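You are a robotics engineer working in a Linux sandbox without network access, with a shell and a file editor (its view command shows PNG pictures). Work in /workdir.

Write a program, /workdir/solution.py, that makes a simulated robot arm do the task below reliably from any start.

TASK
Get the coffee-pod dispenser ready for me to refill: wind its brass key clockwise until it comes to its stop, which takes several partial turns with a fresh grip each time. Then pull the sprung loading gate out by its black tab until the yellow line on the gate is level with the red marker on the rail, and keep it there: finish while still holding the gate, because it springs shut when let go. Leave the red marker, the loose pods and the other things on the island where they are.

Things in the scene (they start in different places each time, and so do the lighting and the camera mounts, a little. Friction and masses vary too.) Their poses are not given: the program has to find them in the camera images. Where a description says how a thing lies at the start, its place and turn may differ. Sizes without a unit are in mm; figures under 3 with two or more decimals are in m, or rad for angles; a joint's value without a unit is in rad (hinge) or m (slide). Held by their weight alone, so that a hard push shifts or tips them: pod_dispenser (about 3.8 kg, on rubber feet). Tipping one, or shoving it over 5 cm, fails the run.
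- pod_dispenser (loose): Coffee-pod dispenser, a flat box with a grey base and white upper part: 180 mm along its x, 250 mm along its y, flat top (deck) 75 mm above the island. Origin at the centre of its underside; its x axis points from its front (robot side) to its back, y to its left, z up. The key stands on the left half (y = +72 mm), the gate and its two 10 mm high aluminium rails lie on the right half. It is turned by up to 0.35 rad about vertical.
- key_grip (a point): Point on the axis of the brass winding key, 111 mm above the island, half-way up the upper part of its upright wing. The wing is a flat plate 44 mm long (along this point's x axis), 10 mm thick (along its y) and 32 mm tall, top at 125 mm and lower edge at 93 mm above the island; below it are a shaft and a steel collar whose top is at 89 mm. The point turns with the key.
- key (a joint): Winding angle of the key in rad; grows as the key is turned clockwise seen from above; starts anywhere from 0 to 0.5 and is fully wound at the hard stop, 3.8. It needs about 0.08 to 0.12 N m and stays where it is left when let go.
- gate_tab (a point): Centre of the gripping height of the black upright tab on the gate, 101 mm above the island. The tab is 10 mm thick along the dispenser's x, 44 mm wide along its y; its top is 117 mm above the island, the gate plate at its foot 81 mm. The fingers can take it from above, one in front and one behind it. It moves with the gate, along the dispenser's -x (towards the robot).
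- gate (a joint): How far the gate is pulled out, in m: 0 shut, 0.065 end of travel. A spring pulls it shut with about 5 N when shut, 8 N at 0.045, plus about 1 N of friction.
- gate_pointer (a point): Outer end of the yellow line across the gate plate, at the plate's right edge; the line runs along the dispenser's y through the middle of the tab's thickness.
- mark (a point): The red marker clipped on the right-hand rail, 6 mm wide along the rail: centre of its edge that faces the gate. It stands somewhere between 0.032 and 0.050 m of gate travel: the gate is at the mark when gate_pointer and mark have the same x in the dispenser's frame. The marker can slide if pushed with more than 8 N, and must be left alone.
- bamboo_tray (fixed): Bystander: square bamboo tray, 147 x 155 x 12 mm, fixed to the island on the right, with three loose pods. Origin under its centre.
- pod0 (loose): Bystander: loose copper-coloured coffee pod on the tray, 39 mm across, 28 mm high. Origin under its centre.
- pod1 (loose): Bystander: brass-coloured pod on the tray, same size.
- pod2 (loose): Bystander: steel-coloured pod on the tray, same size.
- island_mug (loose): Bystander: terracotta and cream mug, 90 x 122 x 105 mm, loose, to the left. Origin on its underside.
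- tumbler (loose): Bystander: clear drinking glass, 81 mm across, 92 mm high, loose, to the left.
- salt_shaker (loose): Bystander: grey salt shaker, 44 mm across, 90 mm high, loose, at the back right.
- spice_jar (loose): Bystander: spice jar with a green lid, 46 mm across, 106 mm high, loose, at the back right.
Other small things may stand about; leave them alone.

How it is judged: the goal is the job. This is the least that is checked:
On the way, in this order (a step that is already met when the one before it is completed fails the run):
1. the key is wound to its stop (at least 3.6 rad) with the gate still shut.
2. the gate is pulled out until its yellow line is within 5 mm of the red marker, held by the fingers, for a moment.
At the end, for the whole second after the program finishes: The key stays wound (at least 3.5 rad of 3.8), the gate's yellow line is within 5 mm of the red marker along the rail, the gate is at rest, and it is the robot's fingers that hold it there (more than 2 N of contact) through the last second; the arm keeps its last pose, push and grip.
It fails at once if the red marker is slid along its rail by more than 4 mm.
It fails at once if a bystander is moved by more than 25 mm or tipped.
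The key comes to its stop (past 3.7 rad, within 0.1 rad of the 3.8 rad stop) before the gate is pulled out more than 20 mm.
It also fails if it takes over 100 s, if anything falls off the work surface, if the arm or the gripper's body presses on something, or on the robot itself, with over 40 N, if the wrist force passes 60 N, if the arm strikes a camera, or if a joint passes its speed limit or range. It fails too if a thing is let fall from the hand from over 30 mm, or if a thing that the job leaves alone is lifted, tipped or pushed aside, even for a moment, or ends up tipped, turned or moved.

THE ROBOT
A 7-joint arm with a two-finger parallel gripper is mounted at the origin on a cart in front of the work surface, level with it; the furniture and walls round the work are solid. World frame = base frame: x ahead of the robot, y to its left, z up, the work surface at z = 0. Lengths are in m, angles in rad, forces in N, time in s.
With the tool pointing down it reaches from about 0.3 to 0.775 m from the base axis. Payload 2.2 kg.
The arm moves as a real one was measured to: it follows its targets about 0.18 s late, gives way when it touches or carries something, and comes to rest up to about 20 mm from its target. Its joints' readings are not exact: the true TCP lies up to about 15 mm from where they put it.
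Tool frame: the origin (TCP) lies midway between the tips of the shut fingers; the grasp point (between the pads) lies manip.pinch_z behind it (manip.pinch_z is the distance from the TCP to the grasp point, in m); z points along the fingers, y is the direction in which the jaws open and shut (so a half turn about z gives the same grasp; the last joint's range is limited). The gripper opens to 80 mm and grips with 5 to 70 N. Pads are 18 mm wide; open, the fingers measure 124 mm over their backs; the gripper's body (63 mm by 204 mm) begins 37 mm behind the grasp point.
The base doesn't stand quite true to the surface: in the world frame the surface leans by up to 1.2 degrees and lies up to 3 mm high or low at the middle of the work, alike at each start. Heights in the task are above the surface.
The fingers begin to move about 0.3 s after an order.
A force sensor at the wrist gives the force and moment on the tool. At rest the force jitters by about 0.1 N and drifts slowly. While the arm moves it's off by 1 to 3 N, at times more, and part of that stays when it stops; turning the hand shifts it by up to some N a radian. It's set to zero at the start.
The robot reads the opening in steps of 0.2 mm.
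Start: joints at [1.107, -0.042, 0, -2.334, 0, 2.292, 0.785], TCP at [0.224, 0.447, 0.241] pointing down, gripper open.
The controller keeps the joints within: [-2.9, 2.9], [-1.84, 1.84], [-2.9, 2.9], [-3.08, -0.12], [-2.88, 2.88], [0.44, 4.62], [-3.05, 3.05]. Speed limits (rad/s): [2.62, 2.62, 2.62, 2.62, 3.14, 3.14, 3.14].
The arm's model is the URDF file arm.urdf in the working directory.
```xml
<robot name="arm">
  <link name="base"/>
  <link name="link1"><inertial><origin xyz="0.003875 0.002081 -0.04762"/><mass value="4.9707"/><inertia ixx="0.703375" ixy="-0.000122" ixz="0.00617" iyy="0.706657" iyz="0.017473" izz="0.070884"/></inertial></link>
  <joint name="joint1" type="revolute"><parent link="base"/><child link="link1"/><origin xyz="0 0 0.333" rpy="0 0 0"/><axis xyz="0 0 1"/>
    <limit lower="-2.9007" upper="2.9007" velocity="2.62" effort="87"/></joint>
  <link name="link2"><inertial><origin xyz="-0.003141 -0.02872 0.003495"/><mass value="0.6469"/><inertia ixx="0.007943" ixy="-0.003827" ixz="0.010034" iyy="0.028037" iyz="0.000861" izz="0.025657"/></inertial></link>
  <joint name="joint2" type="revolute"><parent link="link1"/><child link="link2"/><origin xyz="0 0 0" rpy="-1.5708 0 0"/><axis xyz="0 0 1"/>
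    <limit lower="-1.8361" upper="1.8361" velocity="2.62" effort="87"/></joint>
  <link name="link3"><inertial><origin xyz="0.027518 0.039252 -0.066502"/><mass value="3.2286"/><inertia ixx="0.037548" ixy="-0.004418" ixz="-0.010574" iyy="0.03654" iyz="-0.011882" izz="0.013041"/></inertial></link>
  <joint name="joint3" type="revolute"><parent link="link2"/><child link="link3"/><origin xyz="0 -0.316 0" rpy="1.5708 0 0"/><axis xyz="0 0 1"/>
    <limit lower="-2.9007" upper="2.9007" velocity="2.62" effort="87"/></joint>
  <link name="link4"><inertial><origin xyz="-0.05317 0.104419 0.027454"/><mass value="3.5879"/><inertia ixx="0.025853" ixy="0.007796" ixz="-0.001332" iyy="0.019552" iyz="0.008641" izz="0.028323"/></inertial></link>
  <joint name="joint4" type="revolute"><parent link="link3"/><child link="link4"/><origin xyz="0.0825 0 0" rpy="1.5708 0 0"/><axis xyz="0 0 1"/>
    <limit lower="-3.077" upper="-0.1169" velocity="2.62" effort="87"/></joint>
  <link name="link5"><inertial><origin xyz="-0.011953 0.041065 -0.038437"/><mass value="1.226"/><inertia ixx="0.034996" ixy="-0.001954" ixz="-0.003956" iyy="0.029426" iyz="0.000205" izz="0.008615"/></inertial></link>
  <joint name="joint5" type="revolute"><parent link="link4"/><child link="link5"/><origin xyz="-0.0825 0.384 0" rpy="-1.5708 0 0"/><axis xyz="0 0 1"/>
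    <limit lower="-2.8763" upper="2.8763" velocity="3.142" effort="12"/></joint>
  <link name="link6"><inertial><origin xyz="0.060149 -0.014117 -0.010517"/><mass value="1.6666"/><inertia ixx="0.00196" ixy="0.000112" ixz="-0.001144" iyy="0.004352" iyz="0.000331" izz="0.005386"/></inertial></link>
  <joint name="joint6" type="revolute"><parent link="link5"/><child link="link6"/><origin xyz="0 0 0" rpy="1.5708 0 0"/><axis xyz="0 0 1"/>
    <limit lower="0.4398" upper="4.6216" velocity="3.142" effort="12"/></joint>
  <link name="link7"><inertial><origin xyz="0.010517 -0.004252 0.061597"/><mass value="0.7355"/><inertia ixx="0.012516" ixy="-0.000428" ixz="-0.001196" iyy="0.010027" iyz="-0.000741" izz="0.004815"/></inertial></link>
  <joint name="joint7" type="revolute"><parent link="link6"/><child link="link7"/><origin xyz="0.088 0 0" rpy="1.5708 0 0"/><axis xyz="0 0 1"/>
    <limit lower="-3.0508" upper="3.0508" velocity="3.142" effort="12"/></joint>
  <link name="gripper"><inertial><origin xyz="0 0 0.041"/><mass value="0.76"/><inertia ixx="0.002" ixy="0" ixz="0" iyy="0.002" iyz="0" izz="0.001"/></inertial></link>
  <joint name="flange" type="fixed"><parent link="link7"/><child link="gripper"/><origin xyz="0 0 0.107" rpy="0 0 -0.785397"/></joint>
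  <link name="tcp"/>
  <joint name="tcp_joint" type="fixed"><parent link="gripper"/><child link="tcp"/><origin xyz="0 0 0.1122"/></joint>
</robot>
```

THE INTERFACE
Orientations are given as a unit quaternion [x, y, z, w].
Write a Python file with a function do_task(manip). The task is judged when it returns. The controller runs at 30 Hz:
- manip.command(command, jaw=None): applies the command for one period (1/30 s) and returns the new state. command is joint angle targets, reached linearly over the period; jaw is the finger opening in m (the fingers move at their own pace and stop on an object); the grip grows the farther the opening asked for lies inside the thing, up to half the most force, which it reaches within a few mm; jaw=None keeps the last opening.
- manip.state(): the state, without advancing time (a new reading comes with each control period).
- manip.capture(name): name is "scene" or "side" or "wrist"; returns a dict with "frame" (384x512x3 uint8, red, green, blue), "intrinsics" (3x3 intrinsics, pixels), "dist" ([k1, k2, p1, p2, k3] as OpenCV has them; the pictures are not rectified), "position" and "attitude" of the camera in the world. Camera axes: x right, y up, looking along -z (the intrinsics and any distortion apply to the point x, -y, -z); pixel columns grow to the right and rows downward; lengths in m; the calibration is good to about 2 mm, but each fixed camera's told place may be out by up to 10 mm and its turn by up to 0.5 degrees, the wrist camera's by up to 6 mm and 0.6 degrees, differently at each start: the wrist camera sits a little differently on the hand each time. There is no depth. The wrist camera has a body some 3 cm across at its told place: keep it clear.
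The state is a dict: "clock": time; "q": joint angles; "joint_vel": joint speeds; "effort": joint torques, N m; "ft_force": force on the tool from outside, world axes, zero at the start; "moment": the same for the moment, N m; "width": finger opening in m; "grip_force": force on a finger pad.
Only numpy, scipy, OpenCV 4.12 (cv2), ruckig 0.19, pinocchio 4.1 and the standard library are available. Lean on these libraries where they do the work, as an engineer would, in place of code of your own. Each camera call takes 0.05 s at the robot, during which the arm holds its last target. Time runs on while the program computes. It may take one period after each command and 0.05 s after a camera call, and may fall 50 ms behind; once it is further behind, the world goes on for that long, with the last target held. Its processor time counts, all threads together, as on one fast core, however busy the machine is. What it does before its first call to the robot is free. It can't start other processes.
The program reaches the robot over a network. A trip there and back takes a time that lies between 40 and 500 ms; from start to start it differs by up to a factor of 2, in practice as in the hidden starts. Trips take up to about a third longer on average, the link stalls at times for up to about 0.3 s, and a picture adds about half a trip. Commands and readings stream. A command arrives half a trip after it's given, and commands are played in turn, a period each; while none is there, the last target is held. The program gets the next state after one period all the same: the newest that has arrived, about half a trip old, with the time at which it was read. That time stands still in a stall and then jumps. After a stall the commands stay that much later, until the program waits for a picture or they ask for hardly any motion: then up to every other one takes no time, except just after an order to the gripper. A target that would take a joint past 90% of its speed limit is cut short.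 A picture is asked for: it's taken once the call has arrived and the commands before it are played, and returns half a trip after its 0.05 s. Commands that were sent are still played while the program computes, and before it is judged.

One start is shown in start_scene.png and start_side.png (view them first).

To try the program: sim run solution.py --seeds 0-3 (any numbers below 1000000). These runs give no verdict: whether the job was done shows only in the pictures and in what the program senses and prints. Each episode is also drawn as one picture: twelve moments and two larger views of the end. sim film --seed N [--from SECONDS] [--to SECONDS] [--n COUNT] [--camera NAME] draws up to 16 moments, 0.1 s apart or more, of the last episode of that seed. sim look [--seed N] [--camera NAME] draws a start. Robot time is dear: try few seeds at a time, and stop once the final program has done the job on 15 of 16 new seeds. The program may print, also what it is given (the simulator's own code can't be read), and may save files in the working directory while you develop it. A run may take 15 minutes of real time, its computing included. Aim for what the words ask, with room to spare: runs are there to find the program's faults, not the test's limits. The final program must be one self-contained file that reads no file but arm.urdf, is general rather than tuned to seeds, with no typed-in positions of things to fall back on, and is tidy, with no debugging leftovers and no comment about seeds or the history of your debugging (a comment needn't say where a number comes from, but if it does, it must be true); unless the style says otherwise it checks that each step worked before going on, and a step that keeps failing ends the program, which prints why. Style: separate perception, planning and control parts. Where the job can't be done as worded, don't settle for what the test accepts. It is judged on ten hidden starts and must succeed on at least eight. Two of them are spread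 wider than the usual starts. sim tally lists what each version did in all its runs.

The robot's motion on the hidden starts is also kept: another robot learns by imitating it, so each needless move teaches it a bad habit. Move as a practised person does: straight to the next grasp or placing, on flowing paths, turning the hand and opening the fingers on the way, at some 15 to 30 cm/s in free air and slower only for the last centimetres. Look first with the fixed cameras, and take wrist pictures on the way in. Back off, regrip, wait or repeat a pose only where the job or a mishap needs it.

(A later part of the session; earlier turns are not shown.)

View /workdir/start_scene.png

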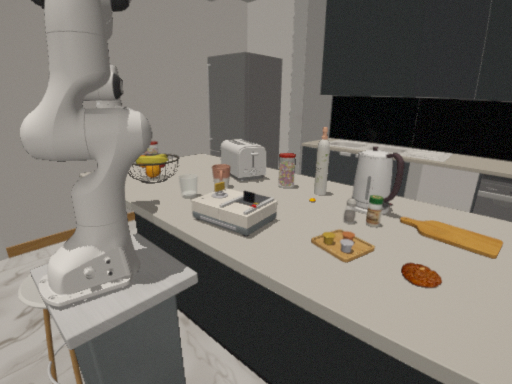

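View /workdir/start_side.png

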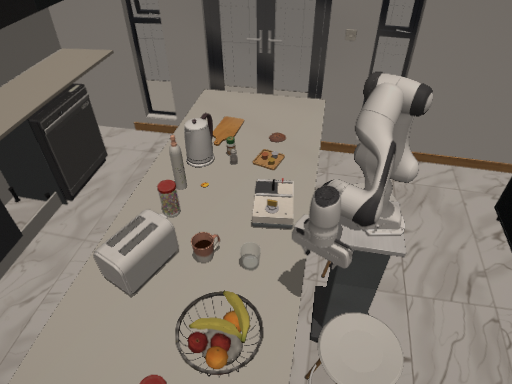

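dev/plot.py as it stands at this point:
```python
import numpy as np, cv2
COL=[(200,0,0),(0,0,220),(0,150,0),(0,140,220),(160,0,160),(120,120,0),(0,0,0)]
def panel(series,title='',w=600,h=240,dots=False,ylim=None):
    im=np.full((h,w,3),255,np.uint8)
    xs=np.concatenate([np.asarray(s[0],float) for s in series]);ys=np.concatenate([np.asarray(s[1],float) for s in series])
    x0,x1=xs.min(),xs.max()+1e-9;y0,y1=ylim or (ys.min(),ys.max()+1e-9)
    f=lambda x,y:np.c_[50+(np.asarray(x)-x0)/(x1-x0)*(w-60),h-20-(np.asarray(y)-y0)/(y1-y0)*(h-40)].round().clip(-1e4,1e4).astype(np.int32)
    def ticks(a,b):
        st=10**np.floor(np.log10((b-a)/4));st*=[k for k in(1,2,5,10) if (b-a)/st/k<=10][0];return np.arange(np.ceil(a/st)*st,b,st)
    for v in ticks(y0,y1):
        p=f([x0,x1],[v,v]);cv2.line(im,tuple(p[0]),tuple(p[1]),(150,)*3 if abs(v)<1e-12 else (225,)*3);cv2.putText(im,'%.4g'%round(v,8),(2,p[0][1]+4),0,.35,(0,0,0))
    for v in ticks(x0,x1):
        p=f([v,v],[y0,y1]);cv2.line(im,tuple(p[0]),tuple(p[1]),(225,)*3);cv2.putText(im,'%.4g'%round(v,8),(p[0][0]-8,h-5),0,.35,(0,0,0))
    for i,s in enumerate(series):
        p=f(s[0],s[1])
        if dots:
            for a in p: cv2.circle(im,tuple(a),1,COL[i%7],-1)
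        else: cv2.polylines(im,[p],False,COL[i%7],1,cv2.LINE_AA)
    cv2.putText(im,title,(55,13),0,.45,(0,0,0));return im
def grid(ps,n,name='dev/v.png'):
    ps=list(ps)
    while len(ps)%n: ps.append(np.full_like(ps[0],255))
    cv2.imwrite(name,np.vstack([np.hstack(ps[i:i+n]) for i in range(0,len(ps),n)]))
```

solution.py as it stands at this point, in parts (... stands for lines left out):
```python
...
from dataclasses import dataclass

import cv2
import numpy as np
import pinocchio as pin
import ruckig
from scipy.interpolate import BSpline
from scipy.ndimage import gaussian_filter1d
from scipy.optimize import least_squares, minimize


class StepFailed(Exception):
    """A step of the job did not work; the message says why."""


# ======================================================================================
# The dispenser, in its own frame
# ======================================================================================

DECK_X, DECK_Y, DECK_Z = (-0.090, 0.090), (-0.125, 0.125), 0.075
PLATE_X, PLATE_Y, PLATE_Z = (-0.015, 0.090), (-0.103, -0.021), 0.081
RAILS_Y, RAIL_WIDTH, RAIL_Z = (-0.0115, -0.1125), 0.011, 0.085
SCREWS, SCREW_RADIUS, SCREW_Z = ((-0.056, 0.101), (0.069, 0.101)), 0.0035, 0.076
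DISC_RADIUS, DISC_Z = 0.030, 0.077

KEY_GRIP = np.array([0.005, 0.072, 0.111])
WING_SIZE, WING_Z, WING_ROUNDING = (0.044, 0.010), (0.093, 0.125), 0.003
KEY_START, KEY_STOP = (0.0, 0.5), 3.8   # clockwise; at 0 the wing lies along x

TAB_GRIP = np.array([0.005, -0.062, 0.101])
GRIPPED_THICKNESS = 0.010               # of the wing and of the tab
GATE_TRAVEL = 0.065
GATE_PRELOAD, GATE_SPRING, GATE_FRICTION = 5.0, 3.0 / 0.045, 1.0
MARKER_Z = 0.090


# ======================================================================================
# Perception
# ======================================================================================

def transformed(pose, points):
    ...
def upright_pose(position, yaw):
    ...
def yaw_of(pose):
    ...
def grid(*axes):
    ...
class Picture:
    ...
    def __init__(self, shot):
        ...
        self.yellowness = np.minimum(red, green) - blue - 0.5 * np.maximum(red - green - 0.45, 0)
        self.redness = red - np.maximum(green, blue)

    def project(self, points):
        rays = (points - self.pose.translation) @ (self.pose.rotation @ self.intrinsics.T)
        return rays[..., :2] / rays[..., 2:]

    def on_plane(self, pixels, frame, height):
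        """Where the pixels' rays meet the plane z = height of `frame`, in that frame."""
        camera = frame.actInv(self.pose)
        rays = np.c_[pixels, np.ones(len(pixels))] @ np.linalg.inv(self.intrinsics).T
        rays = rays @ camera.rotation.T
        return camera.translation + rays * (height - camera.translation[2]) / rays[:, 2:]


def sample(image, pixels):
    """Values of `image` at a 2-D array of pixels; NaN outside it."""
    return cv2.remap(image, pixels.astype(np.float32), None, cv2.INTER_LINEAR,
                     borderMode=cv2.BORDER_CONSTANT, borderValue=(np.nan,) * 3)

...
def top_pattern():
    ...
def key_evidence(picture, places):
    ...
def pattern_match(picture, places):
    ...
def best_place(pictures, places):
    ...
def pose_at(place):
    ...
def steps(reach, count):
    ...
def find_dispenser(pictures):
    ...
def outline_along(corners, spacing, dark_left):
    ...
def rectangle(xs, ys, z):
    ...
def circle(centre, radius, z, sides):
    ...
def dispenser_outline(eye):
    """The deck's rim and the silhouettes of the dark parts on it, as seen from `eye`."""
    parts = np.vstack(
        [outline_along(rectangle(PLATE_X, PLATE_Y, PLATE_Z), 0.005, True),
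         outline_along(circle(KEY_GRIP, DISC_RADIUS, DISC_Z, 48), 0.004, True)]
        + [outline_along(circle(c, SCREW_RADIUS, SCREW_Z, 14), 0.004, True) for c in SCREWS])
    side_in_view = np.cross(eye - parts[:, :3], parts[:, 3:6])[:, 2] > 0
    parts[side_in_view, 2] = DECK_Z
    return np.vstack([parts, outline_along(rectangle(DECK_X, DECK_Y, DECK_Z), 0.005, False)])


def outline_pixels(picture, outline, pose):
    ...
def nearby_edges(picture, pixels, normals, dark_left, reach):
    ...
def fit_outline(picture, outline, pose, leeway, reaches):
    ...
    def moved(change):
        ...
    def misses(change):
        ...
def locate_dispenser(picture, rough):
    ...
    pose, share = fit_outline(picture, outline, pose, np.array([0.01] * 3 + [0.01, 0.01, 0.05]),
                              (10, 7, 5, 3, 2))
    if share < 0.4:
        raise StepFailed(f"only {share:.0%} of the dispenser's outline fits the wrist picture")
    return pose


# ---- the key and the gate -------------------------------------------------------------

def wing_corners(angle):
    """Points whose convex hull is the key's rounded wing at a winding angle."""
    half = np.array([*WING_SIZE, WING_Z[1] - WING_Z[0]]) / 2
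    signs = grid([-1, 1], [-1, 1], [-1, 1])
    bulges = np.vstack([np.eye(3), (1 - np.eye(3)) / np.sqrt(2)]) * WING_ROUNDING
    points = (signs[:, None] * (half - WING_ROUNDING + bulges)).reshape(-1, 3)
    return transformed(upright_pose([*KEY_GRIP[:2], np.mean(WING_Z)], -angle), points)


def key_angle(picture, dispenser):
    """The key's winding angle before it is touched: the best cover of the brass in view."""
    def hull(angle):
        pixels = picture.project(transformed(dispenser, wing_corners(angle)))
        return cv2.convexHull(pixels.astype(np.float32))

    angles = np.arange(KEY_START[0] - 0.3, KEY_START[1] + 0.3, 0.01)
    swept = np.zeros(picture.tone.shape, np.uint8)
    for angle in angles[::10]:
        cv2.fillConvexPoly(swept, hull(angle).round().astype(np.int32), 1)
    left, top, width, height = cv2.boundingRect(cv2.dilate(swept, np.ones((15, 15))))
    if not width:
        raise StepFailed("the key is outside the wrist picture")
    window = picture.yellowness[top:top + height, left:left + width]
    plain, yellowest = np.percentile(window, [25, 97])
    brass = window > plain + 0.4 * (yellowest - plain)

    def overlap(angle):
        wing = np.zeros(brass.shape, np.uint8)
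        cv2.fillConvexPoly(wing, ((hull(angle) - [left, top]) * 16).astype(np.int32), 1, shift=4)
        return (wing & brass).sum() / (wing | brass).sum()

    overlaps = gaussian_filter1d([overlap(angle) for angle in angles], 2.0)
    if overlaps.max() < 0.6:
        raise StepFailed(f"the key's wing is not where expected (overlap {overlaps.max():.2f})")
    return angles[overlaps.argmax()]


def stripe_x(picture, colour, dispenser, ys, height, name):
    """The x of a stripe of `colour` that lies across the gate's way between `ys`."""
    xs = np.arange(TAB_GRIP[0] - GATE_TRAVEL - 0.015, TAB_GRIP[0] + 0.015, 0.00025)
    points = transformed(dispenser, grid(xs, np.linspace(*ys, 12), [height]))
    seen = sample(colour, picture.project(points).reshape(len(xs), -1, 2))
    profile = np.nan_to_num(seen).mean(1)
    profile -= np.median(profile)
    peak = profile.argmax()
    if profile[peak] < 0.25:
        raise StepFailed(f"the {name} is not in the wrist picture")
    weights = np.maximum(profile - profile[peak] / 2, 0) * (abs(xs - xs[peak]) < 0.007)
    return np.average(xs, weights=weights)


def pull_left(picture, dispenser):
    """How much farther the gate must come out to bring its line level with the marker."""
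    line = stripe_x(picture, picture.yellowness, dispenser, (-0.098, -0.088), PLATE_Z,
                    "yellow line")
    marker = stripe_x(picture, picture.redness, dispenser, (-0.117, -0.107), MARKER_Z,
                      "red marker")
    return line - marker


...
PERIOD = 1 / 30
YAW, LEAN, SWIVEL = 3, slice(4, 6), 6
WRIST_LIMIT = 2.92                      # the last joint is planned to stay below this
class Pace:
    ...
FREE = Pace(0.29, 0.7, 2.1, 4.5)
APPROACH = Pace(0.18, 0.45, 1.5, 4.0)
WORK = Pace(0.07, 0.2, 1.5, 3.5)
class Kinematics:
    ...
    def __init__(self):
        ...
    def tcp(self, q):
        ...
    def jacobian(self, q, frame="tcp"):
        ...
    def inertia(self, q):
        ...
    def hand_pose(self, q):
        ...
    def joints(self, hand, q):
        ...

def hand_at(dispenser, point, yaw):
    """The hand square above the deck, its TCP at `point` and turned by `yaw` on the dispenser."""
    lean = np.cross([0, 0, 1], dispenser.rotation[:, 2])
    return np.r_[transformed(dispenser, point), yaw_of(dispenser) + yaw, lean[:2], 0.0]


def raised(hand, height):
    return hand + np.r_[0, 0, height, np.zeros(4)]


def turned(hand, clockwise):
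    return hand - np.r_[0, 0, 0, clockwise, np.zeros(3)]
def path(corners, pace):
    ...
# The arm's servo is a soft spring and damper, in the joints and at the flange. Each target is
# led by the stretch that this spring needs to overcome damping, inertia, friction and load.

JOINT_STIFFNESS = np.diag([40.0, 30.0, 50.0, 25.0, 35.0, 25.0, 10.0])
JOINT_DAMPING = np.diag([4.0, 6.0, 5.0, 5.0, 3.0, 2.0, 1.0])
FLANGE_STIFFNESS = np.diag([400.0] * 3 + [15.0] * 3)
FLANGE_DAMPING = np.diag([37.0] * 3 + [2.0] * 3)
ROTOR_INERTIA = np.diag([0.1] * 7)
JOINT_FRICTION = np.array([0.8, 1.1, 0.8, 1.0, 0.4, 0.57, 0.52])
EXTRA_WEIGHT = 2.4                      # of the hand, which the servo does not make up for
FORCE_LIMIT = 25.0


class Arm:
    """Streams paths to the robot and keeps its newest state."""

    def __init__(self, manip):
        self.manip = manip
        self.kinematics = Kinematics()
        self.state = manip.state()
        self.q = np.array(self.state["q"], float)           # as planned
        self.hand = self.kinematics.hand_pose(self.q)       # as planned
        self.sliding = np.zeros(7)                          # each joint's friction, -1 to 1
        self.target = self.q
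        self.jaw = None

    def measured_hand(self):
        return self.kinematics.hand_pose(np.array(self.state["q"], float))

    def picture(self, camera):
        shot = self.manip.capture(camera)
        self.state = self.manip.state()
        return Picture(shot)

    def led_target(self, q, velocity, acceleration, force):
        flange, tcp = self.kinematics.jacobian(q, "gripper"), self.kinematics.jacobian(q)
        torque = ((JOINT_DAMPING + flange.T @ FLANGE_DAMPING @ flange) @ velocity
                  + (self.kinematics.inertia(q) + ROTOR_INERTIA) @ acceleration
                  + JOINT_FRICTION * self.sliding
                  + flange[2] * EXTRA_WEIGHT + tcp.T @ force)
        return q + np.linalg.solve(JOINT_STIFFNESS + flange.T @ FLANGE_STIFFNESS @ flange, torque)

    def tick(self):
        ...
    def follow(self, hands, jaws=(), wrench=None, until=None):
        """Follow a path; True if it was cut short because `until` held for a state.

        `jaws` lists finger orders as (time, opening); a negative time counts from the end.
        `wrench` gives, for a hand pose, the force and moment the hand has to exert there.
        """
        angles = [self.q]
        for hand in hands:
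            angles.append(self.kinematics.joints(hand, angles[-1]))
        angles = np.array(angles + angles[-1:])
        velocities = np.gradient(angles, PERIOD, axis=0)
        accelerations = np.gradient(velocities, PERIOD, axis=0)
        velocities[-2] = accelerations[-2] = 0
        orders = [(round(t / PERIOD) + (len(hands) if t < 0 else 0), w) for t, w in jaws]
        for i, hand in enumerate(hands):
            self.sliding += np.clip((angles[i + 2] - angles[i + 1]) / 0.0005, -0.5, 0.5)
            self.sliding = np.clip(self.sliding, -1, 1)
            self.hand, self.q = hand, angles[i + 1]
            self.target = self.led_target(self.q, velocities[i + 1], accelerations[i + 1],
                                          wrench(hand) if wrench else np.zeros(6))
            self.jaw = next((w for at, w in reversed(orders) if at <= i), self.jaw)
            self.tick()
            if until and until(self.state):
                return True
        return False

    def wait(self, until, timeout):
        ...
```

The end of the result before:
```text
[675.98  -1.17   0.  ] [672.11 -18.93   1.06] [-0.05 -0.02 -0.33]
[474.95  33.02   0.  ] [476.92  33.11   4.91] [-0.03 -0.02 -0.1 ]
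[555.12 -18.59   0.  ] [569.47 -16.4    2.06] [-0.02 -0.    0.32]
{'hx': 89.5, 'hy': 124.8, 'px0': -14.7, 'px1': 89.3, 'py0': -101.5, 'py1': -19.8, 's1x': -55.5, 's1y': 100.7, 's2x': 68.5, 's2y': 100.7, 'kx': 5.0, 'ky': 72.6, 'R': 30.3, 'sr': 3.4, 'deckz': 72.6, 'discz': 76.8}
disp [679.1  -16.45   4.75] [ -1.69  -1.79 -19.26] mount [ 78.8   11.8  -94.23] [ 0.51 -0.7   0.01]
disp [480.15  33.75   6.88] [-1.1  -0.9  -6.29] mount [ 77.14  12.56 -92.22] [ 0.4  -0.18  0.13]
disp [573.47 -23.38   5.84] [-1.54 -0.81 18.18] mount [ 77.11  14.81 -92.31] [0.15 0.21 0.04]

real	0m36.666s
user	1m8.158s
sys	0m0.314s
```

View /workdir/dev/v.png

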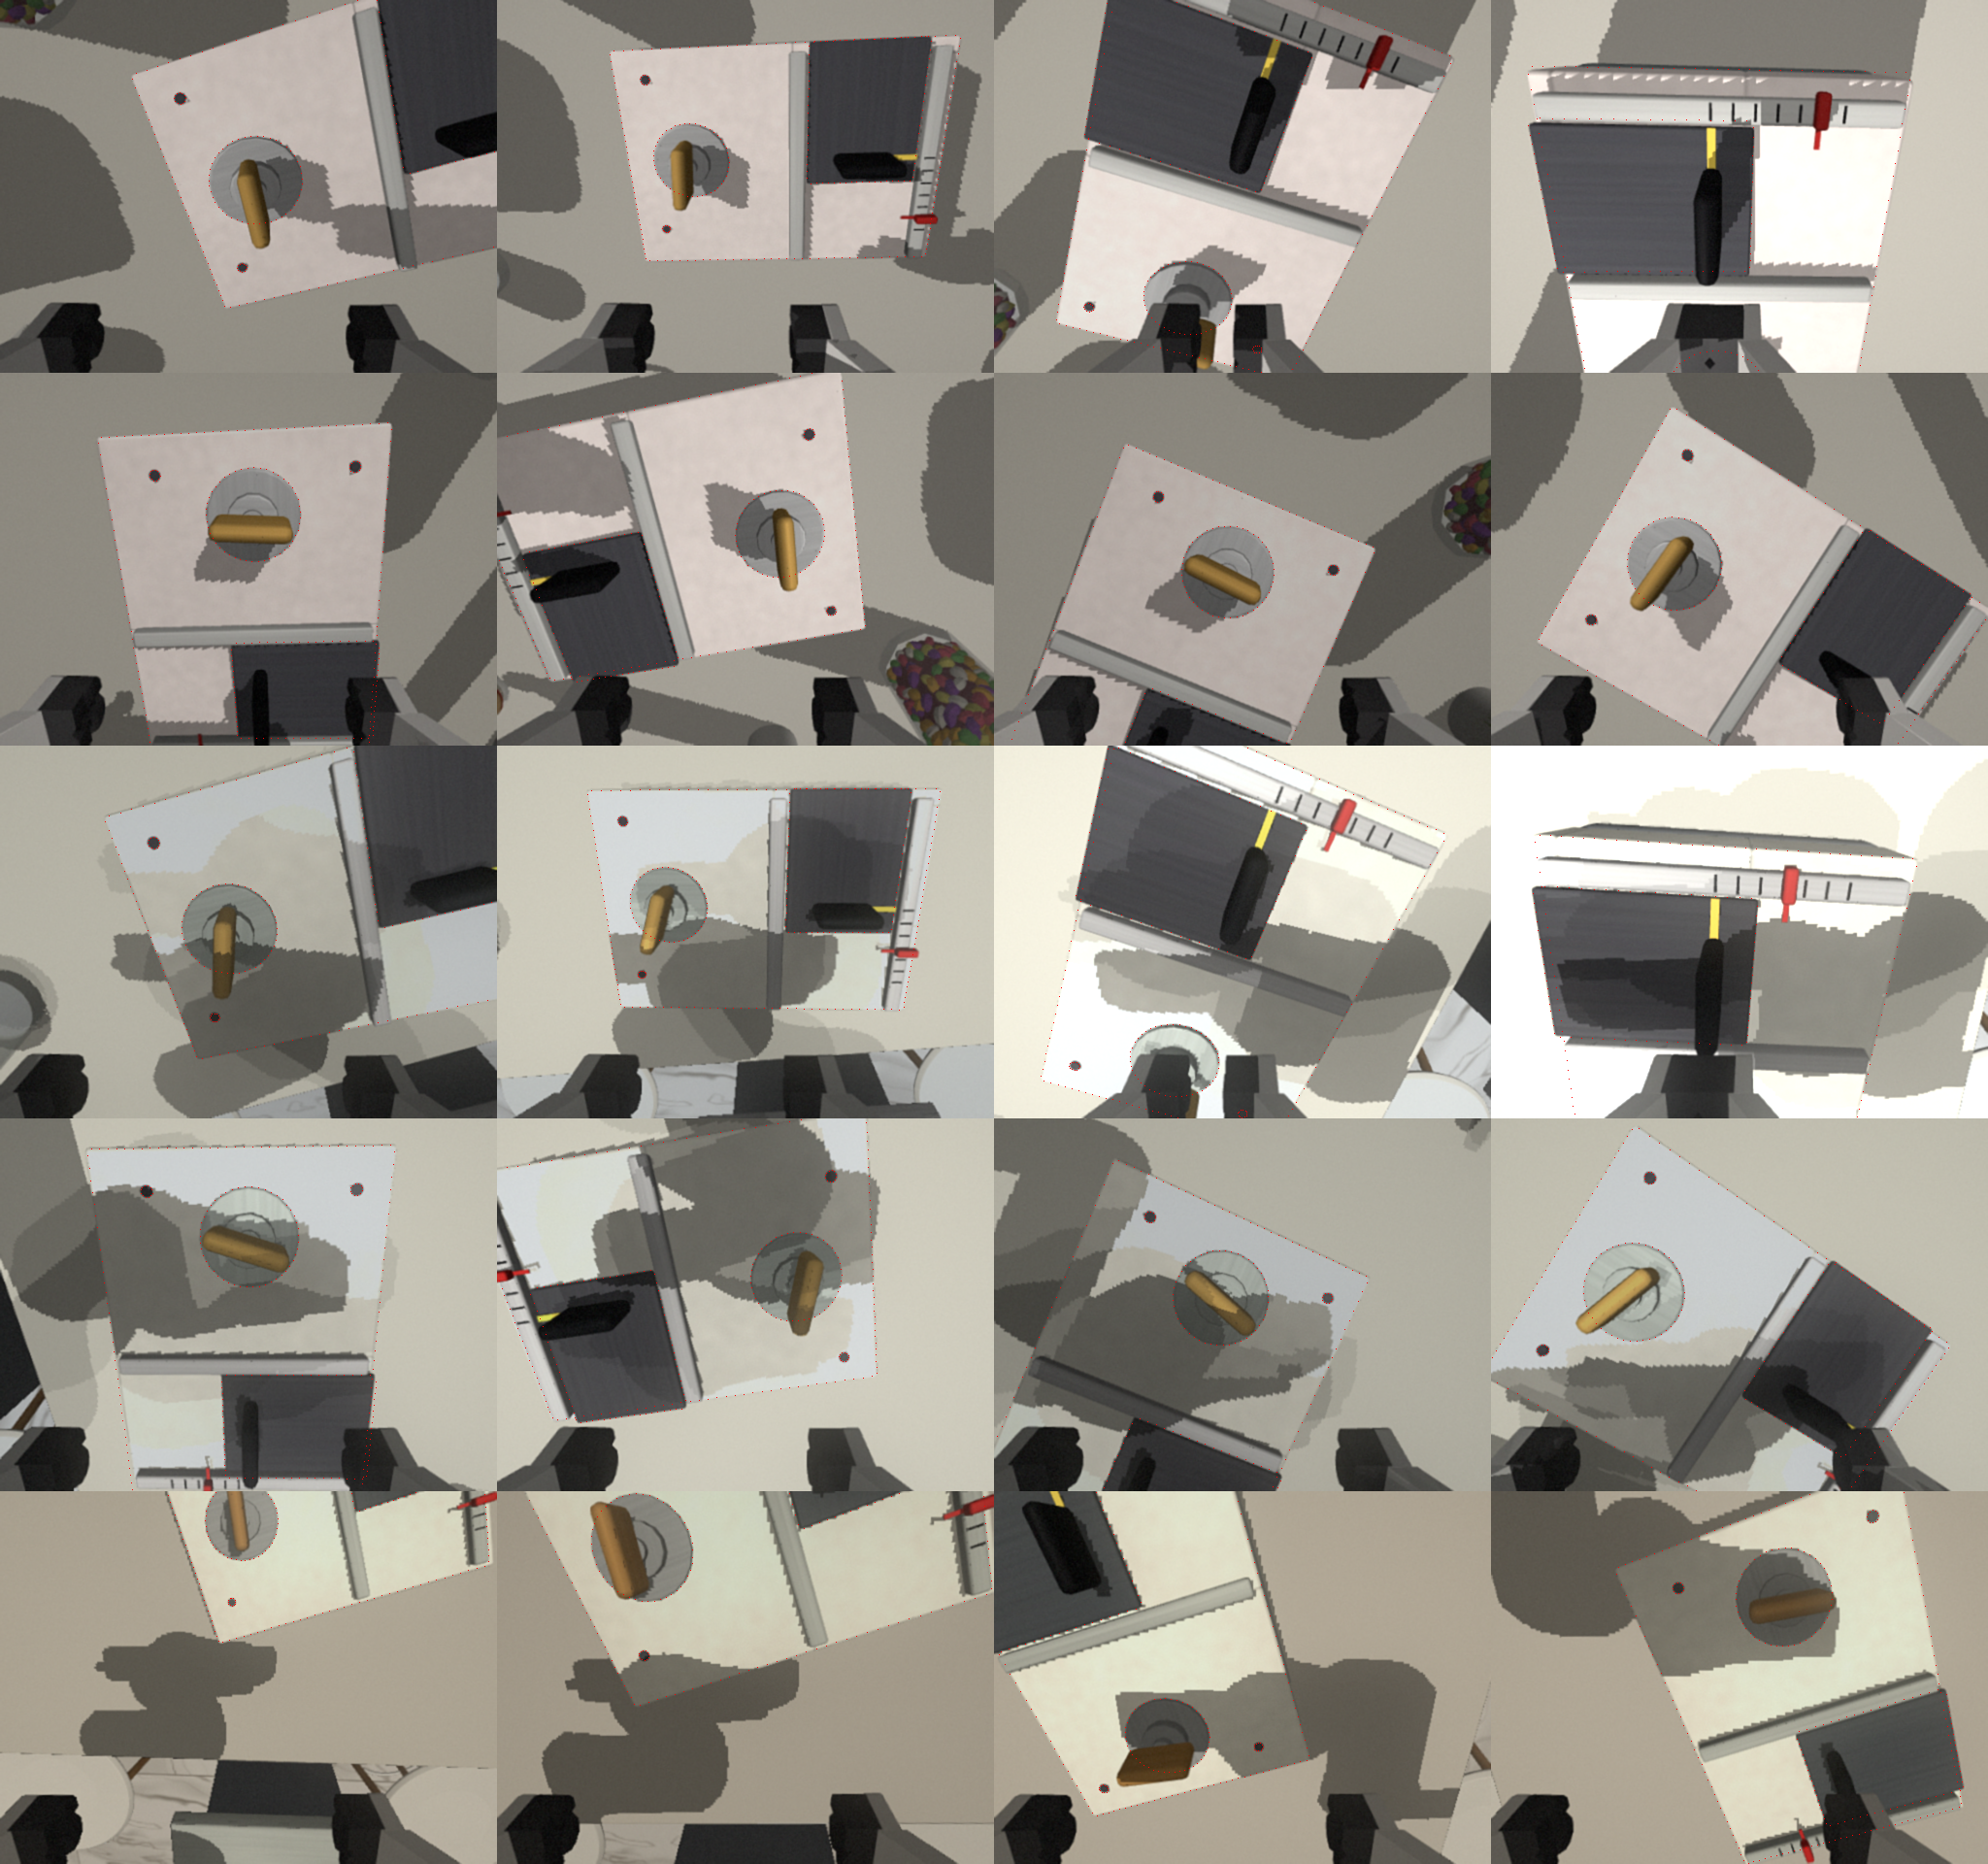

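```bash
cd /workdir; cat > dev/pads.py <<'E'
import sys,pickle,glob; sys.path[:0]=['.','dev']
from solution import *
from plot import grid as pgrid
np.set_printoptions(precision=2,suppress=True,linewidth=200)
runs=[pickle.load(open(f,'rb'))[1] for f in sorted(glob.glob('dev/data/cal_*'))+['dev/data/probe0.pkl']]
g,HE,REL,MOUNT=pickle.load(open('dev/data/bundle.pkl','rb'));HE=[pin.SE3(h) for h in HE]
views=[]
for r,caps in enumerate(runs):
    w=[(r,Picture(c),s['width']) for n,c,s in caps if n=='wrist'];views+=w[1:] if r==2 else w
for v in views:v[1].pose=pin.SE3.Identity()
p=views[18][1];p.pose=HE[2]
def tri(l,r):
    rays=(np.linalg.inv(p.intrinsics)@np.array([[*l,1],[*r,1]]).T).T@p.pose.rotation.T;c=p.pose.translation
    t=-2*c[1]/(rays[0,1]/rays[0,2]+rays[1,1]/rays[1,2]);return c+rays/rays[:,2:]*t
print(tri((39.5,312.8),(379.2,311.7))*1e3,tri((7.5,349),(396,347.2))*1e3);p.pose=pin.SE3.Identity()
g0=np.array([9,11.5,-1, 9,12,-16, 8.5,11,-17,-9,11.]) # A,B,B2,C(x,y)
def outl(g,w):
    A,B,B2=g[0:3],g[3:6],g[6:9];C=np.r_[g[9:11],g[8]];I=np.r_[A[0],3,A[2]]
    rows=[]
    for sg in(1,-1):
        for a,b in((I,A),(A,B),(B2,C)):
            a,b=[(v/1000+[0,w/2,0])*[1,sg,1] for v in(a,b)]
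            if sg>0:a,b=b,a
            rows+=[np.r_[a+(b-a)*u,(b-a)/np.linalg.norm(b-a),1] for u in np.linspace(.12,.88,10)]
    return np.array(rows)
x=np.zeros(11+9);sig=np.r_[[4]*11,[.001]*9]
def P(x,r): return pin.SE3(HE[r].rotation,HE[r].translation+(x*sig)[11+3*r:][:3]).inverse()
for reach in(16,12,8,5,3,2,2):
    obs=[]
    for r,p,w in views:
        o=outl(g0+(x*sig)[:11],w);px,n=outline_pixels(p,o,P(x,r));obs.append((n,*nearby_edges(p,px,n,o[:,6],reach)))
    x=least_squares(lambda x:np.concatenate([x]+[((p.project(transformed(P(x,r),outl(g0+(x*sig)[:11],w)[:,:3]))-e)*n).sum(1)*wt for (r,p,w),(n,e,wt) in zip(views,obs)]),x,loss='cauchy',f_scale=max(.6,reach/4),max_nfev=8).x
print(g0+(x*sig)[:11],(x*sig)[11:].reshape(3,3)*1e3)
ims=[]
for r,p,w in [views[i] for i in(0,1,2,3,8,9,10,18)]:
    im=(255*(np.clip(np.exp(p.colour)-12,0,255)/255)**.6).astype('u1')[280:,:,::-1];im=cv2.resize(im,None,fx=1.9,fy=1.9)
    for a in outline_pixels(p,outl(g0+(x*sig)[:11],w),P(x,r))[0]: cv2.circle(im,tuple(((a-[0,280]+.5)*1.9-.5).round().astype(int)),1,(0,0,255),-1)
    ims.append(im)
pgrid(ims,2)
ims=[]
for z in(.081,.094,.117):
  for i in(1,2,3,10):
    p=views[i][1];u,v=np.meshgrid(np.arange(480),np.arange(480));X=np.stack([(160-v)/4000,(-80-u)/4000,np.full(u.shape,z)],-1)
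    im=np.nan_to_num(np.exp(sample(p.colour,p.project(transformed(pin.SE3(REL[i]),X))))-12);im=np.clip(im*1.7,0,255).astype('u1')[...,::-1].copy()
    im[::40,::4]=(255,100,0);im[::4,::40]=(255,100,0);im[160,::2]=255;im[::2,160]=255;ims.append(im)
pgrid(ims,4,'dev/v2.png')
E
python3 dev/pads.py
```

View /workdir/dev/v.png

View /workdir/dev/v2.png

```text
[[  8.59 -49.47  -4.06]
 [  8.66  49.47  -4.06]] [[  8.91 -49.21 -18.67]
 [  9.11  49.21 -18.67]]
[  8.9    9.06  -3.68   8.93   9.02 -15.99   8.5    7.74 -18.33  -9.     7.69] [[ 0.19 -0.55 -0.37]
 [-0.11  0.23  2.79]
 [-0.06 -0.07  0.85]]
```

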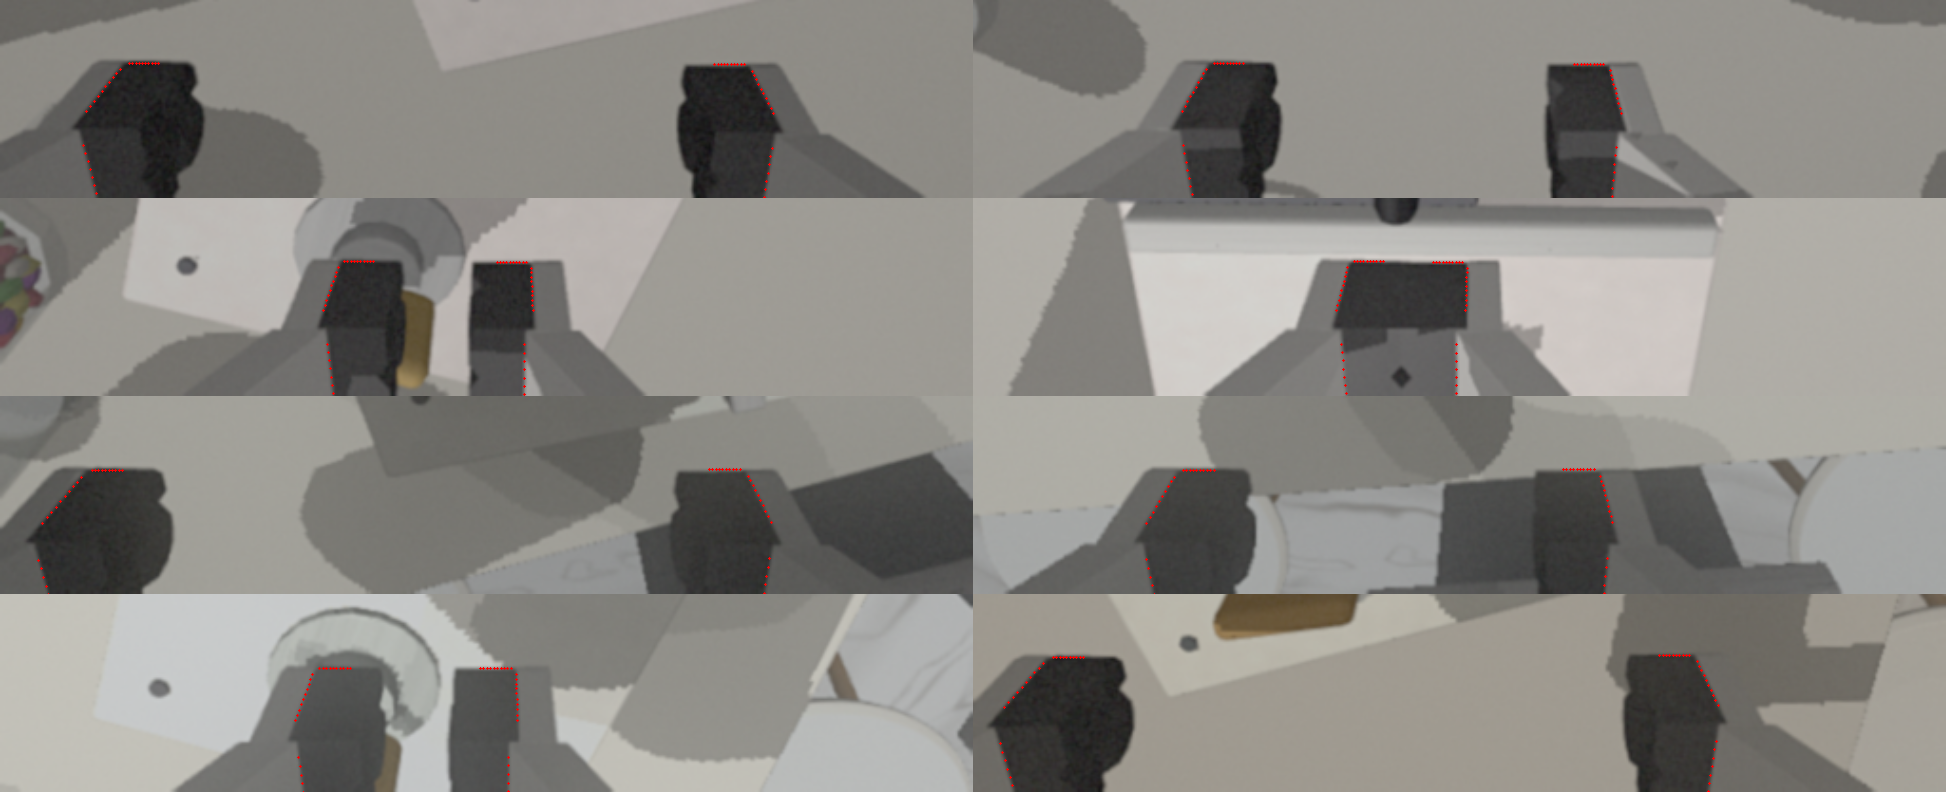

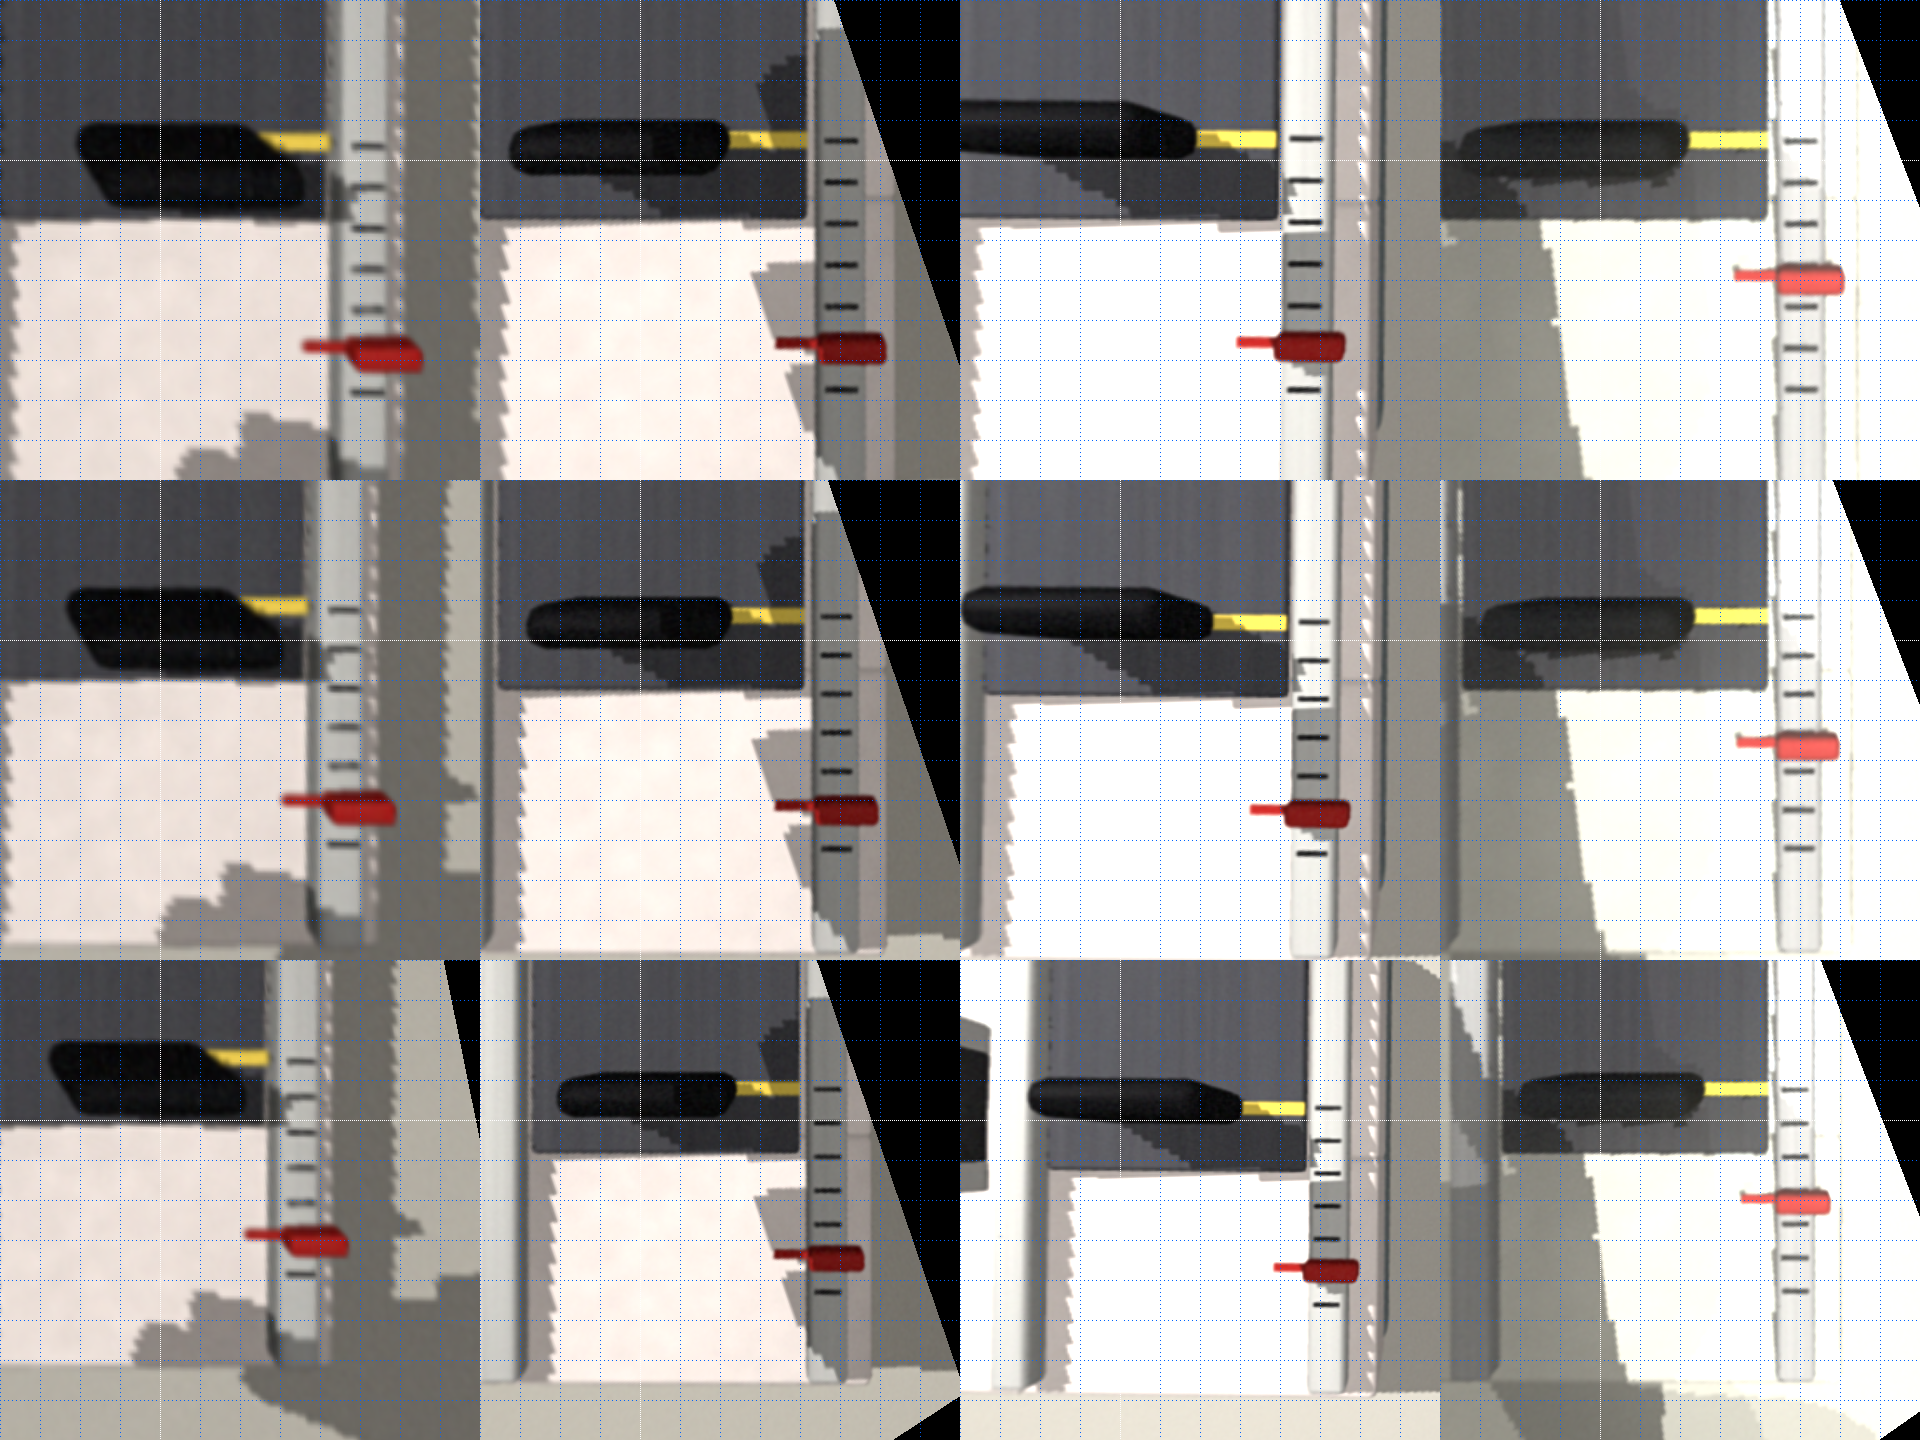

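```bash
cd /workdir; python3 - <<'E'
def sub(f,*pairs):
    s=open(f).read()
    for a,b in pairs:
        assert s.count(a)==1,(f,a,s.count(a));s=s.replace(a,b)
    open(f,'w').write(s)
sub('dev/p1_head.py',
("DECK_X, DECK_Y, DECK_Z = (-0.090, 0.090), (-0.125, 0.125), 0.075","DECK_Z = 0.075\nRIM_X, RIM_Y, RIM_Z = (-0.0893, 0.0893), (-0.1245, 0.1245), 0.073     # the deck's rounded edge"),
("(-0.015, 0.090), (-0.103, -0.021), 0.081","(-0.0147, 0.0891), (-0.1015, -0.020), 0.081"),
("(-0.0115, -0.1125), 0.011","(-0.014, -0.107), 0.011"),
("((-0.056, 0.101), (0.069, 0.101)), 0.0035","((-0.0554, 0.1003), (0.0684, 0.1003)), 0.0034"),
("0.030, 0.077","0.0302, 0.077"),
("[0.005, -0.062, 0.101]","[0.005, -0.0605, 0.101]"),
("from scipy.optimize import least_squares, minimize","from scipy.optimize import least_squares"),
("MARKER_Z = 0.090\n","LINE_Y = (-0.101, -0.081)\nMARKER_Y, MARKER_Z = (-0.122, -0.101), 0.090\n"))
sub('dev/p2_perc.py',
("rectangle(DECK_X, DECK_Y, DECK_Z)","rectangle(RIM_X, RIM_Y, RIM_Z)"),
("DISC_Z, 48), 0.004, True)","DISC_Z, 48), 0.004, False)"),
("""    def on_plane(self, pixels, frame, height):
        \"\"\"Where the pixels' rays meet the plane z = height of `frame`, in that frame.\"\"\"
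        camera = frame.actInv(self.pose)
        rays = np.c_[pixels, np.ones(len(pixels))] @ np.linalg.inv(self.intrinsics).T
        rays = rays @ camera.rotation.T
        return camera.translation + rays * (height - camera.translation[2]) / rays[:, 2:]

""",""),
("def key_angle(picture, dispenser):\n    \"\"\"The key's winding angle before it is touched: the best cover of the brass in view.\"\"\"","def key_angle(picture, dispenser, expected):\n    \"\"\"The winding angle, near the one expected, at which the wing best covers the brass.\"\"\""),
("np.arange(KEY_START[0] - 0.3, KEY_START[1] + 0.3, 0.01)","expected + steps(0.6, 121)"),
("np.linspace(*ys, 12)","np.linspace(*ys, 20)"),
("profile = np.nan_to_num(seen).mean(1)","profile = np.percentile(np.nan_to_num(seen), 80, axis=1)"),
("""    line = stripe_x(picture, picture.yellowness, dispenser, (-0.098, -0.088), PLATE_Z,
                    "yellow line")
    marker = stripe_x(picture, picture.redness, dispenser, (-0.117, -0.107), MARKER_Z,
                      "red marker")
""","""    line = stripe_x(picture, picture.yellowness, dispenser, LINE_Y, PLATE_Z, "yellow line")
    marker = stripe_x(picture, picture.redness, dispenser, MARKER_Y, MARKER_Z, "red marker")
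"""),
("# ---- the key and the gate ---","""def pad_outline(opening):
    \"\"\"The edges of the two black finger pads that face the wrist camera, in the tool frame.\"\"\"
    tip_and_side = np.array([[8.9, 3.0, -3.7], [8.9, 9.05, -3.7], [8.9, 9.05, -16.0]])
    top = np.array([[7.5, 7.7, -18.3], [-7.0, 7.7, -18.3]])
    edges = [edge / 1000 + [0, opening / 2, 0] for edge in (tip_and_side, top)]
    return np.vstack([outline_along(corners, 0.0012, True) for edge in edges
                      for corners in (edge[::-1], edge * [1, -1, 1])])


def camera_slip(picture, tcp, opening):
    \"\"\"How the wrist camera really sits in its told frame, judged by where it sees the pads.\"\"\"
    outline = pad_outline(opening)
    _, normals = outline_pixels(picture, outline, tcp)
    shifts = grid(*[steps(0.008, 17)] * 3)
    pixels = picture.project(transformed(tcp, outline[:, :3] + shifts[:, None]))
    rise = sample(picture.tone, pixels + 2.5 * normals) - sample(picture.tone, pixels - 2.5 * normals)
    shift = shifts[np.clip(np.nan_to_num(rise), -0.1, 0.3).sum(1).argmax()]
    seen, share = fit_outline(picture, outline, tcp * upright_pose(shift, 0.0),
                              np.array([0.003] * 3 + [0.002] * 3), (5, 3, 2))
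    if share < 0.6:
        print("The finger pads are unclear; taking the wrist camera's place as told.")
        return pin.SE3.Identity()
    return upright_pose(picture.pose.rotation.T @ (tcp.translation - seen.translation), 0.0)


# ---- the key and the gate ---"""))
sub('dev/p3_plan.py',
("def raised(","""def within_wrist_range(kinematics, hand, q):
    \"\"\"`hand` with the least swivel of the elbow that keeps the last joint off its limit.\"\"\"
    options = [np.r_[hand[:SWIVEL], swivel] for swivel in sorted(steps(0.8, 17), key=abs)]
    return min(options, key=lambda option: max(kinematics.joints(option, q)[6], WRIST_LIMIT))


def moved(hand, shift):
    return hand + np.r_[shift, np.zeros(4)]


def raised("""),
("return hand + np.r_[0, 0, height, np.zeros(4)]","return moved(hand, [0, 0, height])"))
sub('dev/p4_ctrl.py',
("ROTOR_INERTIA = np.diag([0.1] * 7)","ROTOR_INERTIA = np.diag([0.23, 0.3, 0.15, 0.1, 0.1, 0.06, 0.045])\nJOINT_DRAG = np.diag([0.5, 0.7, 0.4, 0.3, 0.1, 0.05, 0.035])"),
("[0.8, 1.1, 0.8, 1.0, 0.4, 0.57, 0.52]","[0.8, 1.08, 0.85, 1.0, 0.81, 0.57, 0.52]"),
("EXTRA_WEIGHT = 2.4 ","EXTRA_WEIGHT = 3.1 "),
("(JOINT_DAMPING + flange.T","(JOINT_DAMPING + JOINT_DRAG + flange.T"),
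("        self.target = self.q\n","        self.wrench = np.zeros(6)                           # that the hand is to exert\n        self.target = self.q\n"),
("def led_target(self, q, velocity, acceleration, force):","def led_target(self, q, velocity, acceleration):"),
("tcp.T @ force)","tcp.T @ self.wrench)"),
("""            self.target = self.led_target(self.q, velocities[i + 1], accelerations[i + 1],
                                          wrench(hand) if wrench else np.zeros(6))
""","""            self.wrench += np.clip((wrench(hand) if wrench else 0) - self.wrench, -1.5, 1.5)
            self.target = self.led_target(self.q, velocities[i + 1], accelerations[i + 1])
"""))
E
cat dev/p1_head.py dev/p2_perc.py dev/p3_plan.py dev/p4_ctrl.py > solution.py
cat > dev/t2.py <<'E'
import sys,pickle,glob,time; sys.path[:0]=['.','dev']
from solution import *
np.set_printoptions(precision=2,suppress=True,linewidth=200)
k=Kinematics()
for x,y,psi in((.39,.15,-.35),(.40,.05,-.35),(.42,.2,-.35),(.55,.15,-.35)):
    q=np.array([.3,.2,0,-2.3,0,2.5,2.5]);print([k.joints(np.array([x,y,.092,psi-np.pi/2,0,0,s]),q)[6].round(2).item() for s in(-.8,-.4,0,.4,.8)])
runs=[pickle.load(open(f,'rb'))[1] for f in sorted(glob.glob('dev/data/cal_*'))+['dev/data/probe0.pkl']]
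g,HE,REL,MOUNT=pickle.load(open('dev/data/bundle.pkl','rb'));MOUNT=pin.SE3(MOUNT)
c,s=runs[2][2][1:]
for i in range(8):
    p=Picture(dict(c,frame=cv2.imread(f'dev/looks/wrist_{i}.png')[...,::-1]));t=time.process_time();sl=camera_slip(p,k.tcp(s['q']),s['width']);print('look',i,(MOUNT*sl).translation*1e3-MOUNT.translation*1e3,sl.translation*1e3,round(time.process_time()-t,3))
rng=np.random.default_rng(0);i=0
for r,caps in enumerate(runs):
    for n,c,s in caps[2+(r==2):]:
        if n!='wrist':continue
        p=Picture(c);sl=camera_slip(p,k.tcp(s['q']),s['width']);p.pose=p.pose*sl;true=p.pose*pin.SE3(REL[i]);i+=1;out=[]
        for j in range(12):
            rough=upright_pose(true.translation+rng.uniform(-1,1,3)*[.03,.03,.012],yaw_of(true)+rng.uniform(-.08,.08))
            try: e=locate_dispenser(p,rough);out.append(np.r_[(e.act(KEY_GRIP)-true.act(KEY_GRIP))*1e3,np.degrees(pin.log3(true.rotation.T@e.rotation))])
            except StepFailed: pass
        out=np.array(out).reshape(-1,6)
        try:a=key_angle(p,true,.25).round(2)
        except StepFailed:a=None
        try:b=(pull_left(p,true)*1e3).round(1)
        except StepFailed:b=None
        print(r,(MOUNT*sl).translation*1e3,len(out),np.median(out,0),(abs(out[:,:3]).max(1)>3).sum(),a,b)
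E
python3 dev/t2.py 2>&1
```

```text
[2.87, 2.99, 3.07, 3.16, 3.28]
[2.68, 2.77, 2.83, 2.89, 2.98]
[2.81, 3.01, 3.15, 3.29, 3.49]
[2.52, 2.76, 2.97, 3.18, 3.42]
look 0 [ 3.18 -2.03  2.69] [-2.03 -3.91  1.43] 0.04
look 1 [2.37 4.05 1.76] [ 4.04 -2.84  0.83] 0.028
look 2 [ 4.62 -0.63  0.1 ] [-0.63 -4.37 -1.5 ] 0.034
look 3 [-0.48 -0.24  3.13] [-0.24 -0.63  3.11] 0.026
look 4 [-0.61 -0.02 -4.02] [-0.01  1.96 -3.57] 0.031
look 5 [-3.76 -1.39 -2.29] [-1.39  4.32 -0.85] 0.026
look 6 [-0.08 -1.84  4.96] [-1.84 -1.64  4.68] 0.03
look 7 [0.16 1.83 1.93] [ 1.83 -0.82  1.76] 0.031
0 [ 79.87   9.73 -94.14] 12 [ 0.19  0.42  0.14 -0.24 -0.08 -0.01] 0 0.09 None
0 [ 79.87   9.93 -94.08] 12 [ 0.26  0.32  0.14 -0.19 -0.01  0.01] 0 0.11 48.7
0 [ 80.04  10.01 -94.21] 4 [-10.9    1.36  11.28   2.99  -5.89   1.28] 4 None 49.3
0 [ 79.98   9.97 -94.09] 12 [ 1.12  0.65 12.82  0.12  1.31 -0.43] 11 None 49.8
0 [ 79.81   9.69 -94.08] 11 [ 0.07 -1.15 -0.06  2.5   0.17 -0.2 ] 0 0.06 None
0 [ 79.74   9.54 -94.21] 12 [ 0.1   0.43  0.1  -0.22 -0.02 -0.  ] 0 0.06 None
0 [ 79.86   9.74 -94.19] 12 [ 1.15  0.87 -9.59 -0.63  3.49  0.13] 6 0.07 None
0 [ 79.79   9.54 -94.08] 12 [ 0.14  0.45  0.13 -0.22 -0.13 -0.01] 0 0.08 None
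1 [ 77.9   12.44 -89.04] 12 [ 0.14  0.27  0.26  0.   -0.02  0.01] 0 0.32 None
1 [ 77.58  12.32 -88.88] 12 [ 0.09  0.39  0.32 -0.11 -0.11  0.01] 0 0.34 33.2
1 [ 77.6   12.37 -88.84] 8 [-5.71 -0.65 11.34  2.01 -1.46  0.65] 7 None 33.1
1 [ 77.73  12.37 -88.86] 9 [ 0.88 -0.06 -0.5  -0.24  1.05  0.16] 7 None 33.0
1 [ 77.68  12.25 -88.99] 12 [-0.52  0.15  0.41  0.41 -0.67  0.09] 0 0.32 None
1 [ 77.62  12.09 -89.03] 10 [ 0.14  0.31  0.58  0.03  0.26 -0.02] 1 0.31 32.9
1 [ 77.68  12.27 -88.97] 12 [-0.35  0.79  0.33 -0.66 -0.52 -0.03] 1 0.31 None
1 [ 77.61  12.21 -88.92] 12 [ 0.21  0.38  0.31 -0.1   0.12  0.01] 3 0.33 None
2 [ 77.21  15.15 -91.12] 12 [ 1.27 -4.41 -5.09  7.22  1.   -1.51] 12 0.15 None
2 [ 77.2   15.15 -91.11] 11 [ 0.08  0.41 -0.34 -0.05  0.39  0.08] 5 0.12 None
2 [ 77.2   15.15 -91.14] 12 [-0.08  0.65  0.1  -0.64  0.23 -0.11] 0 0.08 None
2 [ 77.27  15.15 -91.1 ] 12 [ 0.67 -1.29 -0.31  2.82  0.24 -0.17] 2 0.16 None
```

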